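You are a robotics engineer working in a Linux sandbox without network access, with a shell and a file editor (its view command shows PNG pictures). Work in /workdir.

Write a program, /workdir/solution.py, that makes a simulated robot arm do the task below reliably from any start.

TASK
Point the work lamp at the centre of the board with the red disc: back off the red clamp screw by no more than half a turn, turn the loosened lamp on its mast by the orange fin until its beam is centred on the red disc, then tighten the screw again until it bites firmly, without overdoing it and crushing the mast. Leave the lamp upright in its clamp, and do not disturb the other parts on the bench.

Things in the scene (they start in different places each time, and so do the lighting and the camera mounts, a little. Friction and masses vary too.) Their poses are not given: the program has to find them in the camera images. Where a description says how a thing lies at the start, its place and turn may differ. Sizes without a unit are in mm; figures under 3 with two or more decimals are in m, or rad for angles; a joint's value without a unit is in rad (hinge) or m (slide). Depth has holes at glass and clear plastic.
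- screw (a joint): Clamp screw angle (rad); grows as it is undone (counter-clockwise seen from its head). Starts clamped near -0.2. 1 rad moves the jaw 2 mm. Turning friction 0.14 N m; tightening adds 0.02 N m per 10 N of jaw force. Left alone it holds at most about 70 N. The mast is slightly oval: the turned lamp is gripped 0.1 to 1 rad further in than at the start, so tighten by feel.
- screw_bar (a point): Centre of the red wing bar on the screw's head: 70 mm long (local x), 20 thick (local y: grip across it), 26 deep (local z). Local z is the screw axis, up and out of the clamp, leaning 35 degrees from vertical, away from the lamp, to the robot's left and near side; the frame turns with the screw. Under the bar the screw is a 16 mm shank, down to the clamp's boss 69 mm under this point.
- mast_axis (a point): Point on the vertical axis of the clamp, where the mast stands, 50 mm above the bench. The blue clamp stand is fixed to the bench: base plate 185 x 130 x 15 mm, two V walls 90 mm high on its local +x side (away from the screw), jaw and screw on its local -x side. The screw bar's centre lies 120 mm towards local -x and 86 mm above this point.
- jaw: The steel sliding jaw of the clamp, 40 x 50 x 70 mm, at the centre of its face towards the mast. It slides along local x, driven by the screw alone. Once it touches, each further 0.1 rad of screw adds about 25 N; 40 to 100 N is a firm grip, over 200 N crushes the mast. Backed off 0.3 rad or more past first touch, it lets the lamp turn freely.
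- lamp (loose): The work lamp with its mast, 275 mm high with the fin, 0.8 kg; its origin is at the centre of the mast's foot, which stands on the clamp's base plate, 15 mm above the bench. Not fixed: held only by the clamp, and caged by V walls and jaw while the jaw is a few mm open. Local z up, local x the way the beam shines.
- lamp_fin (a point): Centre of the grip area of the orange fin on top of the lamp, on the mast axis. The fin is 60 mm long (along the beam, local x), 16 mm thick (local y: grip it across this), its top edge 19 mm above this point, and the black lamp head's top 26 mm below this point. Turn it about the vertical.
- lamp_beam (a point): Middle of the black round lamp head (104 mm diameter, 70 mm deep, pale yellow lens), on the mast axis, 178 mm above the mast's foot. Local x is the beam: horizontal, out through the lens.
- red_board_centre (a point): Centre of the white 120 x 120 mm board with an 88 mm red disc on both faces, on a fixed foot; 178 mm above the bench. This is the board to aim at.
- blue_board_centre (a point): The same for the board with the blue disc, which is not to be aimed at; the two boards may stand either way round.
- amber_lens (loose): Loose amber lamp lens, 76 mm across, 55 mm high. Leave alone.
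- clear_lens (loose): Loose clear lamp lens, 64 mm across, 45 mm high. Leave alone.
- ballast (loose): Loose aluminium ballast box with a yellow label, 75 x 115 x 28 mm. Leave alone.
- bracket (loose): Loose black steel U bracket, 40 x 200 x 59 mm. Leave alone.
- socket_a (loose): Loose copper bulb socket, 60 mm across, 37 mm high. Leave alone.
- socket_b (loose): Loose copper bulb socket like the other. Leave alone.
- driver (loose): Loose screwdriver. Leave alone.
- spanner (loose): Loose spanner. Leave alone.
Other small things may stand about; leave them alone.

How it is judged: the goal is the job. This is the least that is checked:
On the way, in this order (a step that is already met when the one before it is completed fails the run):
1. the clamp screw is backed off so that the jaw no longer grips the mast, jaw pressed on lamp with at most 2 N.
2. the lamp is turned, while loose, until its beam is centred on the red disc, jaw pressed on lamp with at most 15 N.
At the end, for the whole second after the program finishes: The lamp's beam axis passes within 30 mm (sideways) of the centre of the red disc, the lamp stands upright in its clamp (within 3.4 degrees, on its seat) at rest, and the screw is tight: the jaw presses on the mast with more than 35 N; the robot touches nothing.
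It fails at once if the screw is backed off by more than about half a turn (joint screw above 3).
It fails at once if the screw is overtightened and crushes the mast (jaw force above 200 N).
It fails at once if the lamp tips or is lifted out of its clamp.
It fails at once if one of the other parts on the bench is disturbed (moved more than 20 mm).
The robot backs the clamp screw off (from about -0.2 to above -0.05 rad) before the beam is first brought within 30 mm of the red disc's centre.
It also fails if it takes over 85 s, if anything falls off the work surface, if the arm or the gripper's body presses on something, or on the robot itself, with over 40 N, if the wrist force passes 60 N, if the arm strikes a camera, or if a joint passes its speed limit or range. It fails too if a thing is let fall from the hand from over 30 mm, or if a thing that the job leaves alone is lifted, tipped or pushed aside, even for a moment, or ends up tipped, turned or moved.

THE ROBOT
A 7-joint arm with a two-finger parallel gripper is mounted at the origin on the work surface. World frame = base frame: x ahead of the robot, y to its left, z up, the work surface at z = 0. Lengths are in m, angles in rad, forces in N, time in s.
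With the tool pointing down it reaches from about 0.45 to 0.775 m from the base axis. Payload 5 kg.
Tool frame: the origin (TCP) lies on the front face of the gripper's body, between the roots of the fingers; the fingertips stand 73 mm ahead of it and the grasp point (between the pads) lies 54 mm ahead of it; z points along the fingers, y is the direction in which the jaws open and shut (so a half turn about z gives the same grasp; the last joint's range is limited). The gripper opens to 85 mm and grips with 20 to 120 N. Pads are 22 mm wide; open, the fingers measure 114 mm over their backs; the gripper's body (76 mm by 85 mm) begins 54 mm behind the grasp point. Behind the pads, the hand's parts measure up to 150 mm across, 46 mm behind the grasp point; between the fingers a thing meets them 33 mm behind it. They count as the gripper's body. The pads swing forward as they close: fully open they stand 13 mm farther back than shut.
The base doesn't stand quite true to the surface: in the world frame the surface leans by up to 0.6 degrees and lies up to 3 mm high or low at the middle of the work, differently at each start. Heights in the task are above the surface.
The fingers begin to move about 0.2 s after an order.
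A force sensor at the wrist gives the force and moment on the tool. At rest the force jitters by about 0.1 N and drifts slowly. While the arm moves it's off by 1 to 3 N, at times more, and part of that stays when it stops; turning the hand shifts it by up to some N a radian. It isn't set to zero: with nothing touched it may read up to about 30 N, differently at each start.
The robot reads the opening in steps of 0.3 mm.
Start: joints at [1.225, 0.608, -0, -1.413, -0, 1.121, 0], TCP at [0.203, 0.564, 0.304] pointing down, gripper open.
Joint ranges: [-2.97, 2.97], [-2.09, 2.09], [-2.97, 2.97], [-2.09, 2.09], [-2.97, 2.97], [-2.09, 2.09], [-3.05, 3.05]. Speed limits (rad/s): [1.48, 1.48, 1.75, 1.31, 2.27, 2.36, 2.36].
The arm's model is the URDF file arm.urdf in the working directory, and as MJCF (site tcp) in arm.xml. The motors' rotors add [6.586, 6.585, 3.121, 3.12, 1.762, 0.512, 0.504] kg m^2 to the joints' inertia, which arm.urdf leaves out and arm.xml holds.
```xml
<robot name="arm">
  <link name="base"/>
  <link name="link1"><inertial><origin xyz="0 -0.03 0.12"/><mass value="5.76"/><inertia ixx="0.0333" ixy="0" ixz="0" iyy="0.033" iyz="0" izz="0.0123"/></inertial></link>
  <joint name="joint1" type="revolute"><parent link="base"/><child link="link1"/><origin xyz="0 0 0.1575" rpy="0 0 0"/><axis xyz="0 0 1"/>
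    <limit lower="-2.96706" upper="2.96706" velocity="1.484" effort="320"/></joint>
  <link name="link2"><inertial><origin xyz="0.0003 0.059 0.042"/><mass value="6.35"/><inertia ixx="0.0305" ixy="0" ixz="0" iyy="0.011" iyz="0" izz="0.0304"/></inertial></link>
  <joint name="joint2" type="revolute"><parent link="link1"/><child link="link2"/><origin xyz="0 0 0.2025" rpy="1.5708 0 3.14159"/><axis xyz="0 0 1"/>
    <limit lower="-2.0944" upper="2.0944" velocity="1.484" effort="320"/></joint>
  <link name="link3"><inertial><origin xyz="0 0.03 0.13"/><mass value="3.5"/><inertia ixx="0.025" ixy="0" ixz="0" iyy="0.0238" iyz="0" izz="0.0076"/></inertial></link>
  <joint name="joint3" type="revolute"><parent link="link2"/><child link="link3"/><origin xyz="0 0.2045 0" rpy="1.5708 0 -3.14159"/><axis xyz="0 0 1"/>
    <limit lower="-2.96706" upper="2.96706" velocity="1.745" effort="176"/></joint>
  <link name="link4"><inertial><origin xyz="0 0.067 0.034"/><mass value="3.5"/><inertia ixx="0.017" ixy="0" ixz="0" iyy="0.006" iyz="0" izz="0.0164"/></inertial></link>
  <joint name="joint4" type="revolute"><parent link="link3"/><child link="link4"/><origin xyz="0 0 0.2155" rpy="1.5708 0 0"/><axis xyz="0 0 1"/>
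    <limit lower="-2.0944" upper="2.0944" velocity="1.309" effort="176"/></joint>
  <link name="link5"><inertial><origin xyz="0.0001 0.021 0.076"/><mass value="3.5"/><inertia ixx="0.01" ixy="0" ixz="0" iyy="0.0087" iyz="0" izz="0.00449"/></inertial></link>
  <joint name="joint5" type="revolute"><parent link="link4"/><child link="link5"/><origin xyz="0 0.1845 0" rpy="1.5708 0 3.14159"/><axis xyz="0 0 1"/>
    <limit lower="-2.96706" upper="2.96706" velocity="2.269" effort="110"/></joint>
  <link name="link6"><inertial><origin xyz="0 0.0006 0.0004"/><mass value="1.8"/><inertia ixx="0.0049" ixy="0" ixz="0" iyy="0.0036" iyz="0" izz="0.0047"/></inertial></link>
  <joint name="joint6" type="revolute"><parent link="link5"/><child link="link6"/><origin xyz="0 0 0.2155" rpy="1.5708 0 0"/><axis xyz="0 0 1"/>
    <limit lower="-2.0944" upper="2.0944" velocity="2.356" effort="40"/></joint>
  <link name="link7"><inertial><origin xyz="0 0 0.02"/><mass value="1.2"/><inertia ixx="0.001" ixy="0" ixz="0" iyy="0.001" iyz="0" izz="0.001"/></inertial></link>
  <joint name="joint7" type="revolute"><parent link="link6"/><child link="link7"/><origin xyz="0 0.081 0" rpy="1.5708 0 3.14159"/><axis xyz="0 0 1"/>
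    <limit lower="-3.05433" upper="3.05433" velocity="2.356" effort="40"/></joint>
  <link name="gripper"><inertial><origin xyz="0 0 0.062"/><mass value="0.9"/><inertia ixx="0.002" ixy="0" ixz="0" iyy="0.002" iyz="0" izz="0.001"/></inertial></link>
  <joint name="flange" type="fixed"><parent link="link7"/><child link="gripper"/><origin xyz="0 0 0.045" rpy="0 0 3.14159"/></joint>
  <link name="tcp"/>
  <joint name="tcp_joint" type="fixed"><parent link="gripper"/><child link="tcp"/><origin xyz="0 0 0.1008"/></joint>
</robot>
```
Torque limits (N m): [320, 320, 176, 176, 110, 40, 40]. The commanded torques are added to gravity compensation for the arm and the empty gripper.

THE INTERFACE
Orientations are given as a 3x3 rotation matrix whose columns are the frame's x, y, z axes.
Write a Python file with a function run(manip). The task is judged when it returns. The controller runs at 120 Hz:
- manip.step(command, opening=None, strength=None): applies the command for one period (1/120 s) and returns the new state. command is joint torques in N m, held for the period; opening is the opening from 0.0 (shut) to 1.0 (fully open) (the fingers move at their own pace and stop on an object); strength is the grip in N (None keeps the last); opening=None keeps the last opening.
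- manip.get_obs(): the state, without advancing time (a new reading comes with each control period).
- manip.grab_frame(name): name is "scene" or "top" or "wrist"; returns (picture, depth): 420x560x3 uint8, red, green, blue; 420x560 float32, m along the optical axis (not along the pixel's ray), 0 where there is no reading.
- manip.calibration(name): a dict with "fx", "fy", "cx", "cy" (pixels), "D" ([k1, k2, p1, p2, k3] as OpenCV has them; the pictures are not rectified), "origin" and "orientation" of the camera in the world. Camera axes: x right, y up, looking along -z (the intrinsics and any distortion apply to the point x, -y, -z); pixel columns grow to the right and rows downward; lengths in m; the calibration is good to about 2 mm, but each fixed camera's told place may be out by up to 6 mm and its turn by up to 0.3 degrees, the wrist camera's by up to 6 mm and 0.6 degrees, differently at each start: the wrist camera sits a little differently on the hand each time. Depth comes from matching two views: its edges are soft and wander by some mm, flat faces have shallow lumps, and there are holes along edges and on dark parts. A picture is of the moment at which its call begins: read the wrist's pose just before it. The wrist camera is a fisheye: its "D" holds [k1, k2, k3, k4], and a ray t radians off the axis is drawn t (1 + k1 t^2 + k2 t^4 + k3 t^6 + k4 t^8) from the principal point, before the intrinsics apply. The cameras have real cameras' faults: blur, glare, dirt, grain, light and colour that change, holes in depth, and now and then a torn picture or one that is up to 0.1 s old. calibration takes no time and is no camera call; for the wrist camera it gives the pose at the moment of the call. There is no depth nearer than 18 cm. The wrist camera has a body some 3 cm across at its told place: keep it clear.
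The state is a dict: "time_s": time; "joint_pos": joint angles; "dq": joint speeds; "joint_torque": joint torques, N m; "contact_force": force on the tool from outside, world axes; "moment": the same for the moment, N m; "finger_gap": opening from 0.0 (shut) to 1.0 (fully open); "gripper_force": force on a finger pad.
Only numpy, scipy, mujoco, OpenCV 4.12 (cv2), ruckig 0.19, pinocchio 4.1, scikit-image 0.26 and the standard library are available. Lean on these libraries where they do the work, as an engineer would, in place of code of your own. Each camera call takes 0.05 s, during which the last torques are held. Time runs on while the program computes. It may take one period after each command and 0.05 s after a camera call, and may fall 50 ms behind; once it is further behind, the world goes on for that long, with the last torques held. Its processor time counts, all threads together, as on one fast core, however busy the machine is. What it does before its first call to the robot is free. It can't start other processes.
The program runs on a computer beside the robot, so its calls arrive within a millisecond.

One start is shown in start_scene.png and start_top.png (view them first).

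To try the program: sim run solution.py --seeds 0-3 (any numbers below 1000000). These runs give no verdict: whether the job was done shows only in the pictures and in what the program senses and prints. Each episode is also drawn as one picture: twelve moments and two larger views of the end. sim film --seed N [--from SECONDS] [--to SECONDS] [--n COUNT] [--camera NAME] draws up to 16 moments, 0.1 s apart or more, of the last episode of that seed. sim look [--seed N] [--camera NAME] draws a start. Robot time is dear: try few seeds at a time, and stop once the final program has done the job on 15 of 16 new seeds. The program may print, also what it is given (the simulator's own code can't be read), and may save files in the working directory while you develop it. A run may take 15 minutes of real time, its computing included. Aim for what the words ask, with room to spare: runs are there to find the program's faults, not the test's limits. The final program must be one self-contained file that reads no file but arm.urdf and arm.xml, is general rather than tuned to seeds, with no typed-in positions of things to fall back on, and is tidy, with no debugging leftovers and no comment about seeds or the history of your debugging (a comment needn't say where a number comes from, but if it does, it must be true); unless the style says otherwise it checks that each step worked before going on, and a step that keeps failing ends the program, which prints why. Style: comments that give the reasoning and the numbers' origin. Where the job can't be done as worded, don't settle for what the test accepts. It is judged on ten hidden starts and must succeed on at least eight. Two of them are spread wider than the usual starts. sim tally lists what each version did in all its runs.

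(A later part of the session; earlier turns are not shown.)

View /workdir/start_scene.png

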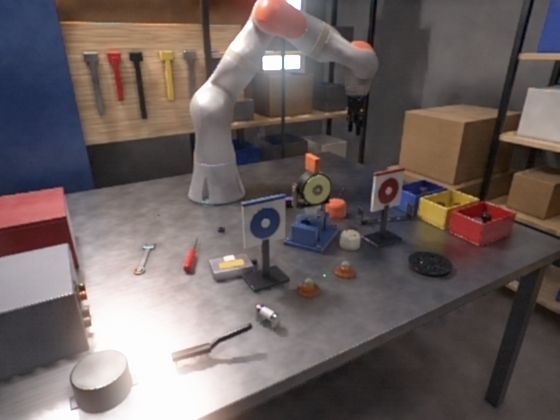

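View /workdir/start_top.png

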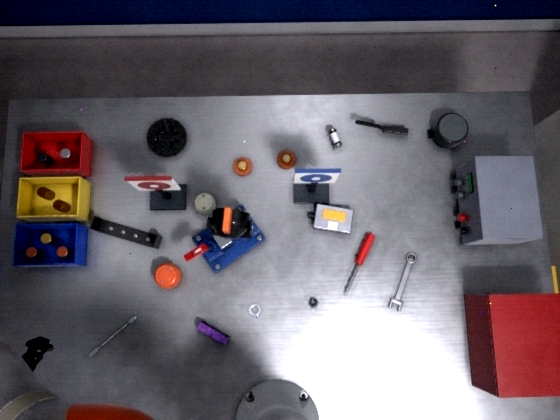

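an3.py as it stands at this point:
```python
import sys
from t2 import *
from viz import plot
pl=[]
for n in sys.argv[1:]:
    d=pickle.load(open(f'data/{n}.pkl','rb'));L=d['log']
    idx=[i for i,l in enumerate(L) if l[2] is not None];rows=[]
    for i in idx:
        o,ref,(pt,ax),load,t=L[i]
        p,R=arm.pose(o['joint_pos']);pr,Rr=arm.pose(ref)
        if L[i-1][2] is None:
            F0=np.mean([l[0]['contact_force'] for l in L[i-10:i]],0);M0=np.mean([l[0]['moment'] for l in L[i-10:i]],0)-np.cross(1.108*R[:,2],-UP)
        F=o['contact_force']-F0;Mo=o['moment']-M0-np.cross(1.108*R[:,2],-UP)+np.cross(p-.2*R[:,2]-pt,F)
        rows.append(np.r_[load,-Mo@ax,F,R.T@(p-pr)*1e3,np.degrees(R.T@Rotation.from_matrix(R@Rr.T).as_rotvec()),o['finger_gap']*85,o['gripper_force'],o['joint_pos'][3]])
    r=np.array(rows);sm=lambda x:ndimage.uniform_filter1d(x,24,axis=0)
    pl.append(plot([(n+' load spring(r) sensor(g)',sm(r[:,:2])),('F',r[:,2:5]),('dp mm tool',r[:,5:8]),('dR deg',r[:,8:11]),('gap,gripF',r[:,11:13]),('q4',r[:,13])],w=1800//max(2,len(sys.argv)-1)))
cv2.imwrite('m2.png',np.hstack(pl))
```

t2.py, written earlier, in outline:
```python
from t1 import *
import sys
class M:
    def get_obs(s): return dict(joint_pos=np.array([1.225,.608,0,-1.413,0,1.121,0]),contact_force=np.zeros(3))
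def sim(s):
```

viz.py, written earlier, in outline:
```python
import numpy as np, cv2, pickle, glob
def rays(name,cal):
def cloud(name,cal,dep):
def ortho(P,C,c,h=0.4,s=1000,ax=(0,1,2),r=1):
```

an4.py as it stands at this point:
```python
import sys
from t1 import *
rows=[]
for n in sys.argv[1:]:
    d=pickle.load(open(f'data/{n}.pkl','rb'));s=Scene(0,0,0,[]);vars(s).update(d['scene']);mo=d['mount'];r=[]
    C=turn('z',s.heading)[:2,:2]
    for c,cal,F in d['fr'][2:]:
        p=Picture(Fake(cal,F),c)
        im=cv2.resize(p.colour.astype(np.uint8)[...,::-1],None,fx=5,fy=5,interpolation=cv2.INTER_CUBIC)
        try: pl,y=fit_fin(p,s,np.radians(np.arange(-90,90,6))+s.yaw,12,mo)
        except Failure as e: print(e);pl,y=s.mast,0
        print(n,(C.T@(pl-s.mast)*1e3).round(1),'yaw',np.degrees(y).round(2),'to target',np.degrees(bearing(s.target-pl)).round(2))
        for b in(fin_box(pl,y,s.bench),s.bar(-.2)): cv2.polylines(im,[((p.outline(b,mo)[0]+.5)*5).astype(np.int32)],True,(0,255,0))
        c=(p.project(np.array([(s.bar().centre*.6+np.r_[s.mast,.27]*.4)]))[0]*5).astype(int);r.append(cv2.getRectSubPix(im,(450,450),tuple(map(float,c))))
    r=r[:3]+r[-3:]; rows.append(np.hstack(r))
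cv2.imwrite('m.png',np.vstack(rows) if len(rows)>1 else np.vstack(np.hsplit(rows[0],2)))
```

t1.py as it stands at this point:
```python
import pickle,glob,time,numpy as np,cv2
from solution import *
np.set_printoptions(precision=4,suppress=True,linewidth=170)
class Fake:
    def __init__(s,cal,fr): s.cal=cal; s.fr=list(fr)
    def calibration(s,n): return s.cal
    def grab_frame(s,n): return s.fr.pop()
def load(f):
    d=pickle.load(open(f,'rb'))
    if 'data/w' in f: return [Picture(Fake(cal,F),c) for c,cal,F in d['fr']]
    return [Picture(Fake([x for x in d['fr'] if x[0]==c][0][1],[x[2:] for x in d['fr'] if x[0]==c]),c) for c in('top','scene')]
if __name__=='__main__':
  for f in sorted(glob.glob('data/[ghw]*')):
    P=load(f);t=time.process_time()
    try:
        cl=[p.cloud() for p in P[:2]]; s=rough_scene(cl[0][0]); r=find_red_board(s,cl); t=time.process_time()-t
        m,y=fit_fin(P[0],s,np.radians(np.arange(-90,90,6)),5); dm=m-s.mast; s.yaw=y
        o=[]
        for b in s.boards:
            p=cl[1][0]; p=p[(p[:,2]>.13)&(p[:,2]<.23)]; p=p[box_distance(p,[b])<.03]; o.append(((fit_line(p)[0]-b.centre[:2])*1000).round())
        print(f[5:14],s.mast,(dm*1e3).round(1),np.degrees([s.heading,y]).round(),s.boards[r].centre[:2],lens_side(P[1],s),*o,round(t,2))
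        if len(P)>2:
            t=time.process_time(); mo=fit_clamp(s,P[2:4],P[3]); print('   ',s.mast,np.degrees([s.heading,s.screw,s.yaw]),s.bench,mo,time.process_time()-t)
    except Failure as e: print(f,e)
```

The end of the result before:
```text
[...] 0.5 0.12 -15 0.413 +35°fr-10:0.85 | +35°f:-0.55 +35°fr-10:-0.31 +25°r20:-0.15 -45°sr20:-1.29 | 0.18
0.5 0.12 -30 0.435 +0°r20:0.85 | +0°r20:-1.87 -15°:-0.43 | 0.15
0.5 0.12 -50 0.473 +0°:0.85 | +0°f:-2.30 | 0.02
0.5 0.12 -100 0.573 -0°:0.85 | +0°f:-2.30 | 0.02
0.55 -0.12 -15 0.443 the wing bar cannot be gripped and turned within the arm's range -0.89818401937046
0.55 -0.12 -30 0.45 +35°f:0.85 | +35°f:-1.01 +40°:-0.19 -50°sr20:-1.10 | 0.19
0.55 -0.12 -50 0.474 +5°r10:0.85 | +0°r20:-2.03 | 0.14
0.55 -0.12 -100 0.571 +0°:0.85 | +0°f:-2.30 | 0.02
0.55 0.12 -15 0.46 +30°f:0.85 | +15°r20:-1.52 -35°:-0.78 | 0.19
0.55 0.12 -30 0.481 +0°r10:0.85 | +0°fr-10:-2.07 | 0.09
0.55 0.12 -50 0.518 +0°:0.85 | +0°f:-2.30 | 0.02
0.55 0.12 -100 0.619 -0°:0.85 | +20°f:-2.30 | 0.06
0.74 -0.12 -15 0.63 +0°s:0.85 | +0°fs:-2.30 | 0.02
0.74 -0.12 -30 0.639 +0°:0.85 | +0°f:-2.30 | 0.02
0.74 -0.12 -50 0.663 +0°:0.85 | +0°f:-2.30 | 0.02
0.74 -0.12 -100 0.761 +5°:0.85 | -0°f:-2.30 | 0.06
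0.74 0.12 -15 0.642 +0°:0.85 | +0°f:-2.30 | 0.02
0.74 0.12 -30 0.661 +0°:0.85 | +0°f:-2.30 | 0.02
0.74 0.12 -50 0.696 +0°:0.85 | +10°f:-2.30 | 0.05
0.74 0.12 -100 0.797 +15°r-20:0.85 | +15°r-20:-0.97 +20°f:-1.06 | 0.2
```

```bash
cd /workdir; cat solution.py tail.py > dev.py; sim run dev.py --seeds 9,0,3 | tee o.txt; python3 an3.py $(grep -o 'log r.*' o.txt | cut -c5-)
```

View /workdir/m2.png

```text
seed 9: ran (48.92 s, 0.75 s of it while the program computed)
  peaks (forces smoothed over 0.04 s; joint_speed as a share of its limit): {'wrist_N': 9.12, 'joint_speed': 0.65}
  printed:
      t=7.8 [0.5019 0.0955] [-26.8 -12.9  28. ] 0.0008 [-2.6 -0.1  1.9  0.4 -0.9  0.1] [ 0.655 -0.209]
      t=8.3 stroke width 0.028 tilt 10 flip 0 sw 0.0 from -0.23 to 0.62
    Backed off 0.85 rad; friction 0.153 N m.
    Lamp turned; the beam misses the disc's centre by 1.6 mm.
      t=28.3 stroke width 0.028 tilt 10 flip 0 sw 0.0 from 0.62 to -0.54
      t=37.4 stroke width 0.020 tilt -40 flip 1 sw 0.0 from -0.54 to -1.68
    Tightened 1.79 rad, to 0.273 N m.
    Done at 47.1 s: the beam misses by 2.1 mm, the lamp leans 0.1 degrees.
      log r501_95
seed 0: ran (45.88 s, 0.58 s of it while the program computed)
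  peaks (forces smoothed over 0.04 s; joint_speed as a share of its limit): {'wrist_N': 5.04, 'joint_speed': 0.65}
  printed:
      t=7.9 [ 0.6408 -0.0931] [-86.   -1.2 -31.2] -0.001 [ -1.7   0.3 -14.1  -2.4  -1.5  -0.9] [ 0.596 -0.272]
      t=8.4 stroke width 0.020 tilt 10 flip 0 sw 0.0 from -0.02 to 0.83
    Backed off 0.85 rad; friction 0.162 N m.
    Lamp turned; the beam misses the disc's centre by 0.3 mm.
      t=28.0 stroke width 0.020 tilt 35 flip 1 sw 0.0 from 0.83 to -1.47
    Tightened 1.97 rad, to 0.282 N m.
    Done at 44.1 s: the beam misses by 0.5 mm, the lamp leans 0.3 degrees.
      log r640_-93
seed 3: ran (43.38 s, 0.61 s of it while the program computed)
  peaks (forces smoothed over 0.04 s; joint_speed as a share of its limit): {'wrist_N': 8.89, 'joint_speed': 0.65}
  printed:
      t=8.0 [ 0.618  -0.0037] [-30.2  -8.5  18.2] -0.0016 [-0.4  1.4 -4.  -0.8  0.2  0. ] [ 0.621 -0.254]
      t=8.6 stroke width 0.020 tilt 15 flip 0 sw 0.0 from -0.15 to 0.70
    Backed off 0.85 rad; friction 0.165 N m.
    Lamp turned; the beam misses the disc's centre by 1.3 mm.
      t=28.6 stroke width 0.024 tilt 5 flip 0 sw 0.0 from 0.70 to -1.29
    Tightened 1.65 rad, to 0.287 N m.
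    Done at 41.6 s: the beam misses by 4.0 mm, the lamp leans 0.2 degrees.
      log r617_-3
seed 0 drawn, picture: /workdir/pics/film_36_0.png
seed 3 drawn, picture: /workdir/pics/film_36_3.png
seed 9 drawn, picture: /workdir/pics/film_36_9.png
3 run
```

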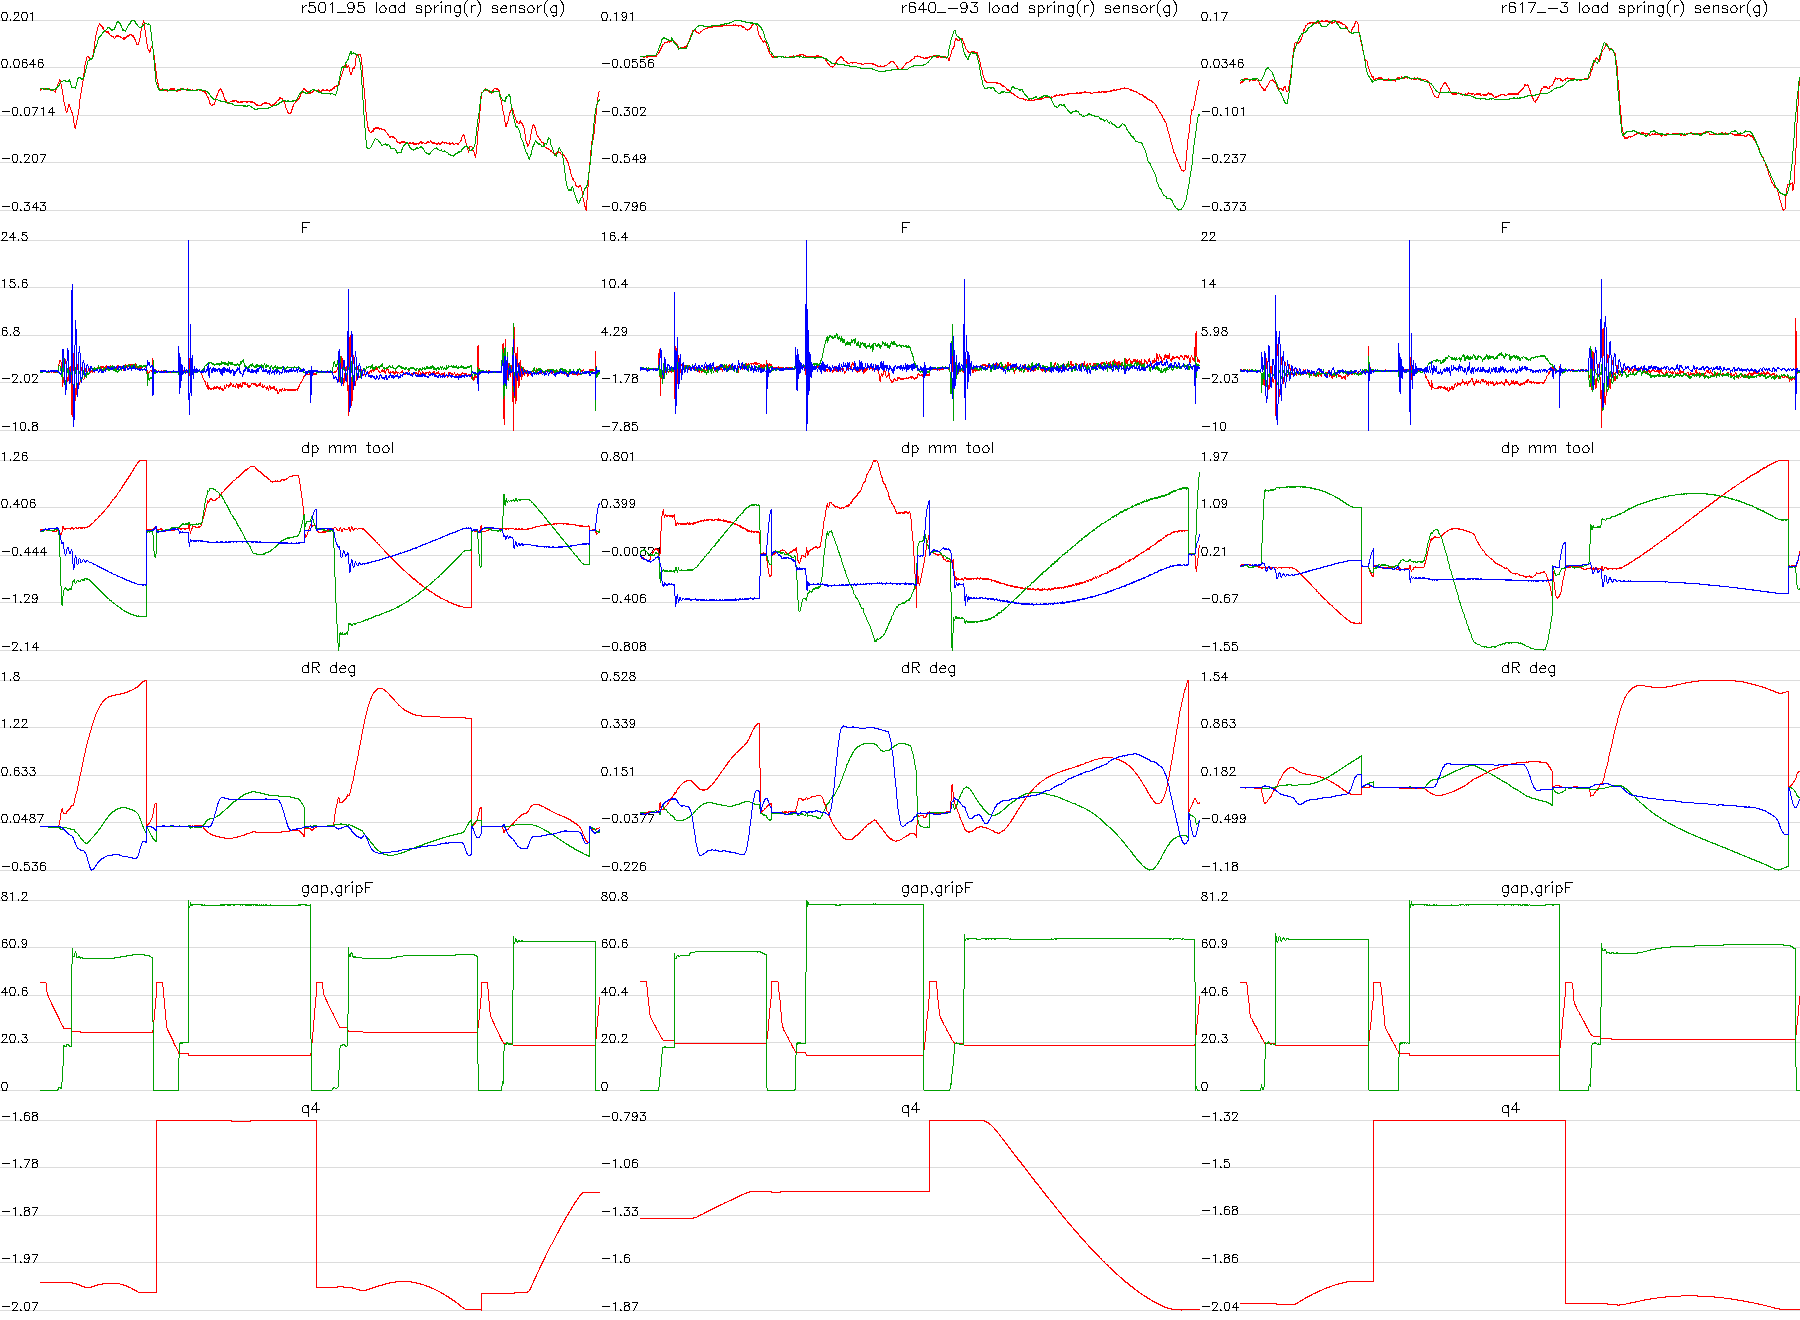

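```bash
cd /workdir; cat > an5.py <<'E'
import sys
from t2 import *
from viz import plot
from scipy.signal import savgol_filter as sg
sk=lambda v:np.cross(np.eye(3),v)
def sensor(L):
    X=[arm.pose(l[0]['joint_pos']) for l in L];p=np.array([x[0] for x in X]);R=np.array([x[1] for x in X])
    F=np.array([l[0]['contact_force'] for l in L]);Mo=np.array([l[0]['moment'] for l in L])
    acc=sg(p-.146*R[:,:,2],15,3,deriv=2,delta=DT,axis=0)
    soft=np.array([l[2] is not None for l in L]);ok=(ndimage.maximum_filter1d(np.linalg.norm(acc,axis=1),15)<.25)&~soft
    F0=F[ok].mean(0);H=np.array([np.hstack([np.eye(3),-sk([0,0,-1])@r,-sk(F0)@r]) for r in R])
    c=np.linalg.lstsq(H[ok].reshape(-1,9),Mo[ok].ravel(),rcond=None)[0];Mo=Mo-H@c
    return p,R,F,Mo,soft
def strokes(L):
    p,R,F,Mo,soft=sensor(L);lab,n=ndimage.label(soft)
    for k in range(1,n+1):
        I=np.nonzero(lab==k)[0];pt,ax=L[I[0]][2]
        if ax[2]>.99: continue
        f=F[I]-F[I[0]:I[0]+30].mean(0);m=Mo[I]-Mo[I[0]:I[0]+30].mean(0)
        tau=-(m+np.cross(p[I]-.2*R[I,:,2]-pt,f))@ax
        ang=np.unwrap(Rotation.from_matrix(R[I]@R[I[0]].T).as_rotvec()@ax)
        yield I,ang,np.array([L[i][3] for i in I]),tau
if __name__=='__main__':
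  pl=[]
  for n in sys.argv[1:]:
    L=pickle.load(open(f'data/{n}.pkl','rb'))['log'];S=list(strokes(L));c=lambda j:np.concatenate([s[j] for s in S]);sm=lambda x:ndimage.uniform_filter1d(x,24,axis=0)
    pl.append(plot([(n,np.c_[sm(c(2)),sm(c(3))]),('ang',c(1)),('dq',[L[i][0]['dq'] for i in c(0)])],w=1800//max(2,len(sys.argv)-1),h=330))
  cv2.imwrite('m2.png',np.hstack(pl))
E
python3 an5.py r501_95 r640_-93 r617_-3;python3 an4.py r640_-93
```

View /workdir/m2.png

View /workdir/m.png

```text
r640_-93 [ 0.3 -0.2] yaw -31.71 to target -104.0
r640_-93 [0.4 0.4] yaw -31.59 to target -104.19
r640_-93 [10.9 -1. ] yaw -29.15 to target -104.82
r640_-93 [-0.5  0.1] yaw -31.37 to target -104.01
r640_-93 [-2.1  0.7] yaw -104.2 to target -104.05
r640_-93 [-1.4  0.6] yaw -104.23 to target -104.07
```

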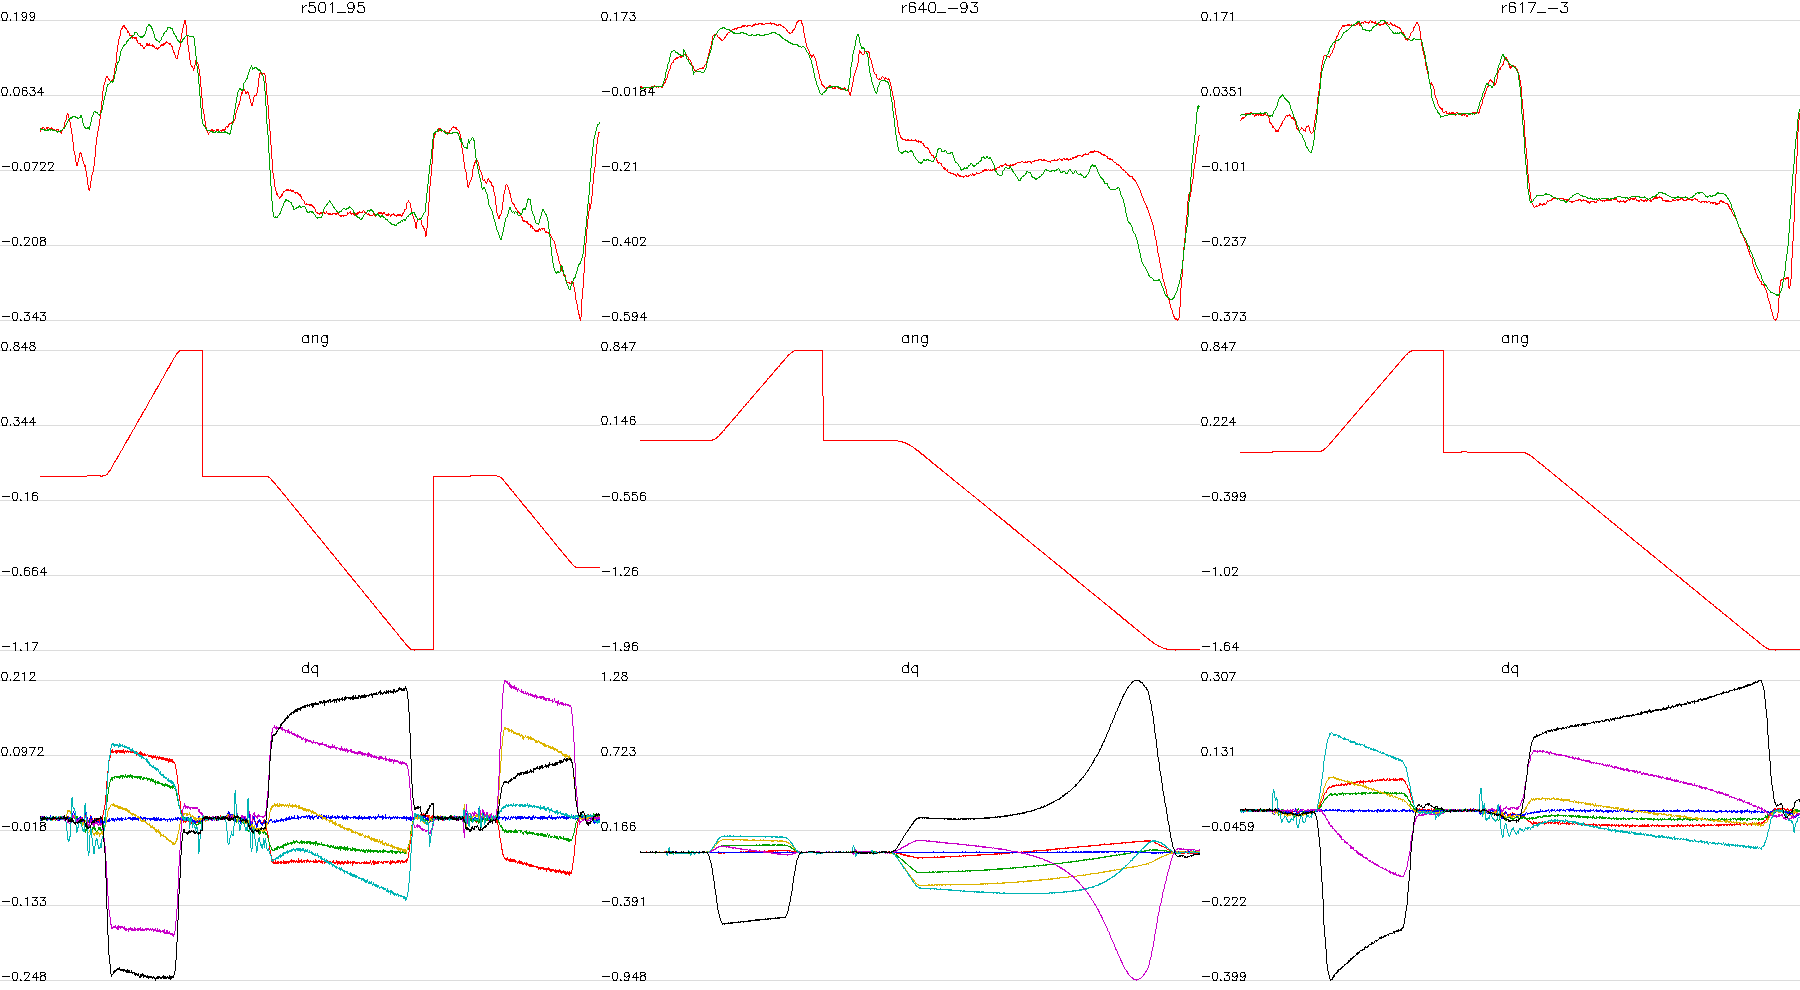

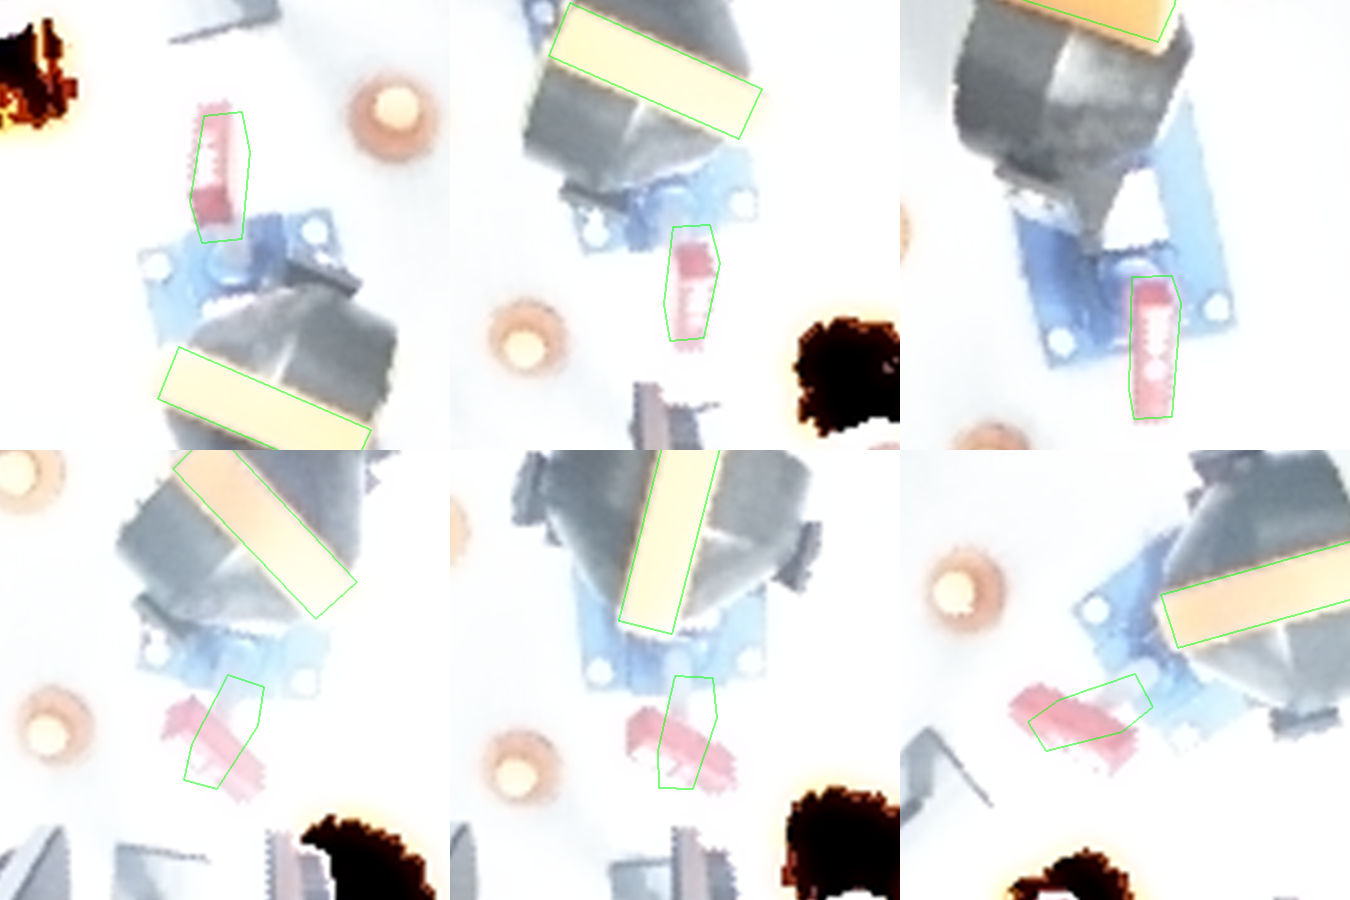

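```bash
cd /workdir; cat > an6.py <<'E'
from an5 import *
m,D=arm.model,arm.data
def terms(L):
    q=np.array([l[0]['joint_pos'] for l in L]);t=np.array([l[4] for l in L]);T=np.array([l[0]['time_s'] for l in L])
    v=np.gradient(q,DT,axis=0);a=np.zeros_like(q);a[1:-1]=np.diff(q,2,axis=0)/DT**2;I=[];JJ=[]
    for i in range(len(q)):
        D.qpos[:]=q[i];D.qvel[:]=v[i];mujoco.mj_forward(m,D);M=np.zeros((7,7));mujoco.mj_fullM(m,D,M);I.append(M@a[i]+D.qfrc_bias);w=np.zeros(7)
        if L[i][2] is not None:
            J=np.zeros((6,7));mujoco.mj_jac(m,D,J[:3],J[3:],L[i][2][0],m.site_bodyid[0]);Mi=np.linalg.solve(M,J.T);w=Mi@np.linalg.solve(J@Mi,np.r_[0,0,0,L[i][2][1]])
        JJ.append(w)
    return np.array(I),v,t,np.array(JJ),T
pl=[];sm=lambda x,n=24:ndimage.uniform_filter1d(x,n,axis=0)
for n in sys.argv[1:]:
    L=pickle.load(open(f'data/{n}.pkl','rb'))['log'];I,v,t,W,T=terms(L)
    free=~ndimage.binary_dilation(np.array([l[2] is not None for l in L])|(np.gradient(T)>.009),iterations=20)
    for j in range(7):
        X=np.stack([sm(np.roll(t[:,j],k),6) for k in(-1,0,1,2)]+[-sm(v[:,j],6)],1);c,r=np.linalg.lstsq(X[free],sm(I[:,j],6)[free],rcond=None)[:2];print(j,c,np.sqrt(r/free.sum()))
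    obs=(((t+np.roll(t,-1,0))/2-I-VISCOUS*v)*W).sum(1)
    S=list(strokes(L));c=lambda j:np.concatenate([s[j] for s in S])
    pl.append(plot([(n,np.c_[sm(c(2)),sm(c(3)),sm(obs)[c(0)]])],w=1800,h=400))
cv2.imwrite('m2.png',np.vstack(pl))
E
python3 an6.py r501_95 r640_-93 r617_-3; python3 - <<'E'
from t1 import *
d=pickle.load(open('data/r640_-93.pkl','rb'));P=[Picture(Fake(cal,F),c) for c,cal,F in d['fr'][:5]]
s=rough_scene(P[0].cloud()[0]);A=np.radians(np.arange(-90,90,6));i,e=P[4].find([s.bar(a) for a in A],12);print(np.degrees(A[i]),np.degrees(s.heading))
im=cv2.resize(np.clip(P[4].warmth*2+128,0,255).astype(np.uint8),None,fx=16,fy=16,interpolation=cv2.INTER_NEAREST);im=cv2.cvtColor(im,8)
for p in e: cv2.circle(im,tuple(((p+.5)*16).astype(int).tolist()),3,(0,0,255),-1)
c=(e.mean(0)*16).astype(int);cv2.imwrite('m.png',im[c[1]-350:c[1]+350,c[0]-350:c[0]+350])
E
```

View /workdir/m2.png

View /workdir/m.png

```text
0 [ 0.335   0.6984  0.1442 -0.168   4.1052] [0.1496]
1 [ 0.29    0.7604  0.1472 -0.19    4.0299] [0.1732]
2 [ 0.3443  0.6579  0.2057 -0.2085  2.5075] [0.0794]
3 [ 0.3181  0.809  -0.0217 -0.0953  1.9759] [0.0773]
4 [ 0.5127  0.5024  0.0098 -0.0103  1.0843] [0.03]
5 [ 0.4598  0.6014 -0.0366 -0.0121  0.455 ] [0.011]
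6 [ 0.5137  0.4947  0.0251 -0.0192  0.4302] [0.0089]
0 [ 0.2907  0.7022  0.2625 -0.2472  4.1068] [0.1779]
1 [ 0.2837  0.6824  0.3158 -0.2752  4.008 ] [0.1951]
2 [ 0.3869  0.6072  0.1575 -0.1491  3.1666] [0.075]
3 [ 0.3841  0.6462  0.0973 -0.1181  1.9415] [0.0778]
4 [ 0.5158  0.4954  0.0151 -0.0118  1.0799] [0.0305]
5 [ 0.4308  0.741  -0.2314  0.0743  0.4549] [0.0105]
6 [ 0.5045  0.5495 -0.0602  0.0204  0.4302] [0.0086]
0 [ 0.3435  0.6525  0.2159 -0.2029  4.1075] [0.1556]
1 [ 0.2771  0.7375  0.2325 -0.2398  3.9857] [0.1787]
2 [ 0.3345  0.6439  0.2838 -0.2617  1.9289] [0.0796]
3 [ 0.317   0.8016 -0.0028 -0.105   1.9534] [0.0778]
4 [ 0.5046  0.5326 -0.0262  0.0032  1.08  ] [0.0308]
5 [ 0.4582  0.6702 -0.1598  0.0445  0.4529] [0.0105]
6 [ 0.5413  0.4461  0.0391 -0.0124  0.4301] [0.0089]
-12.000000000000002 -86.63929215688466
```

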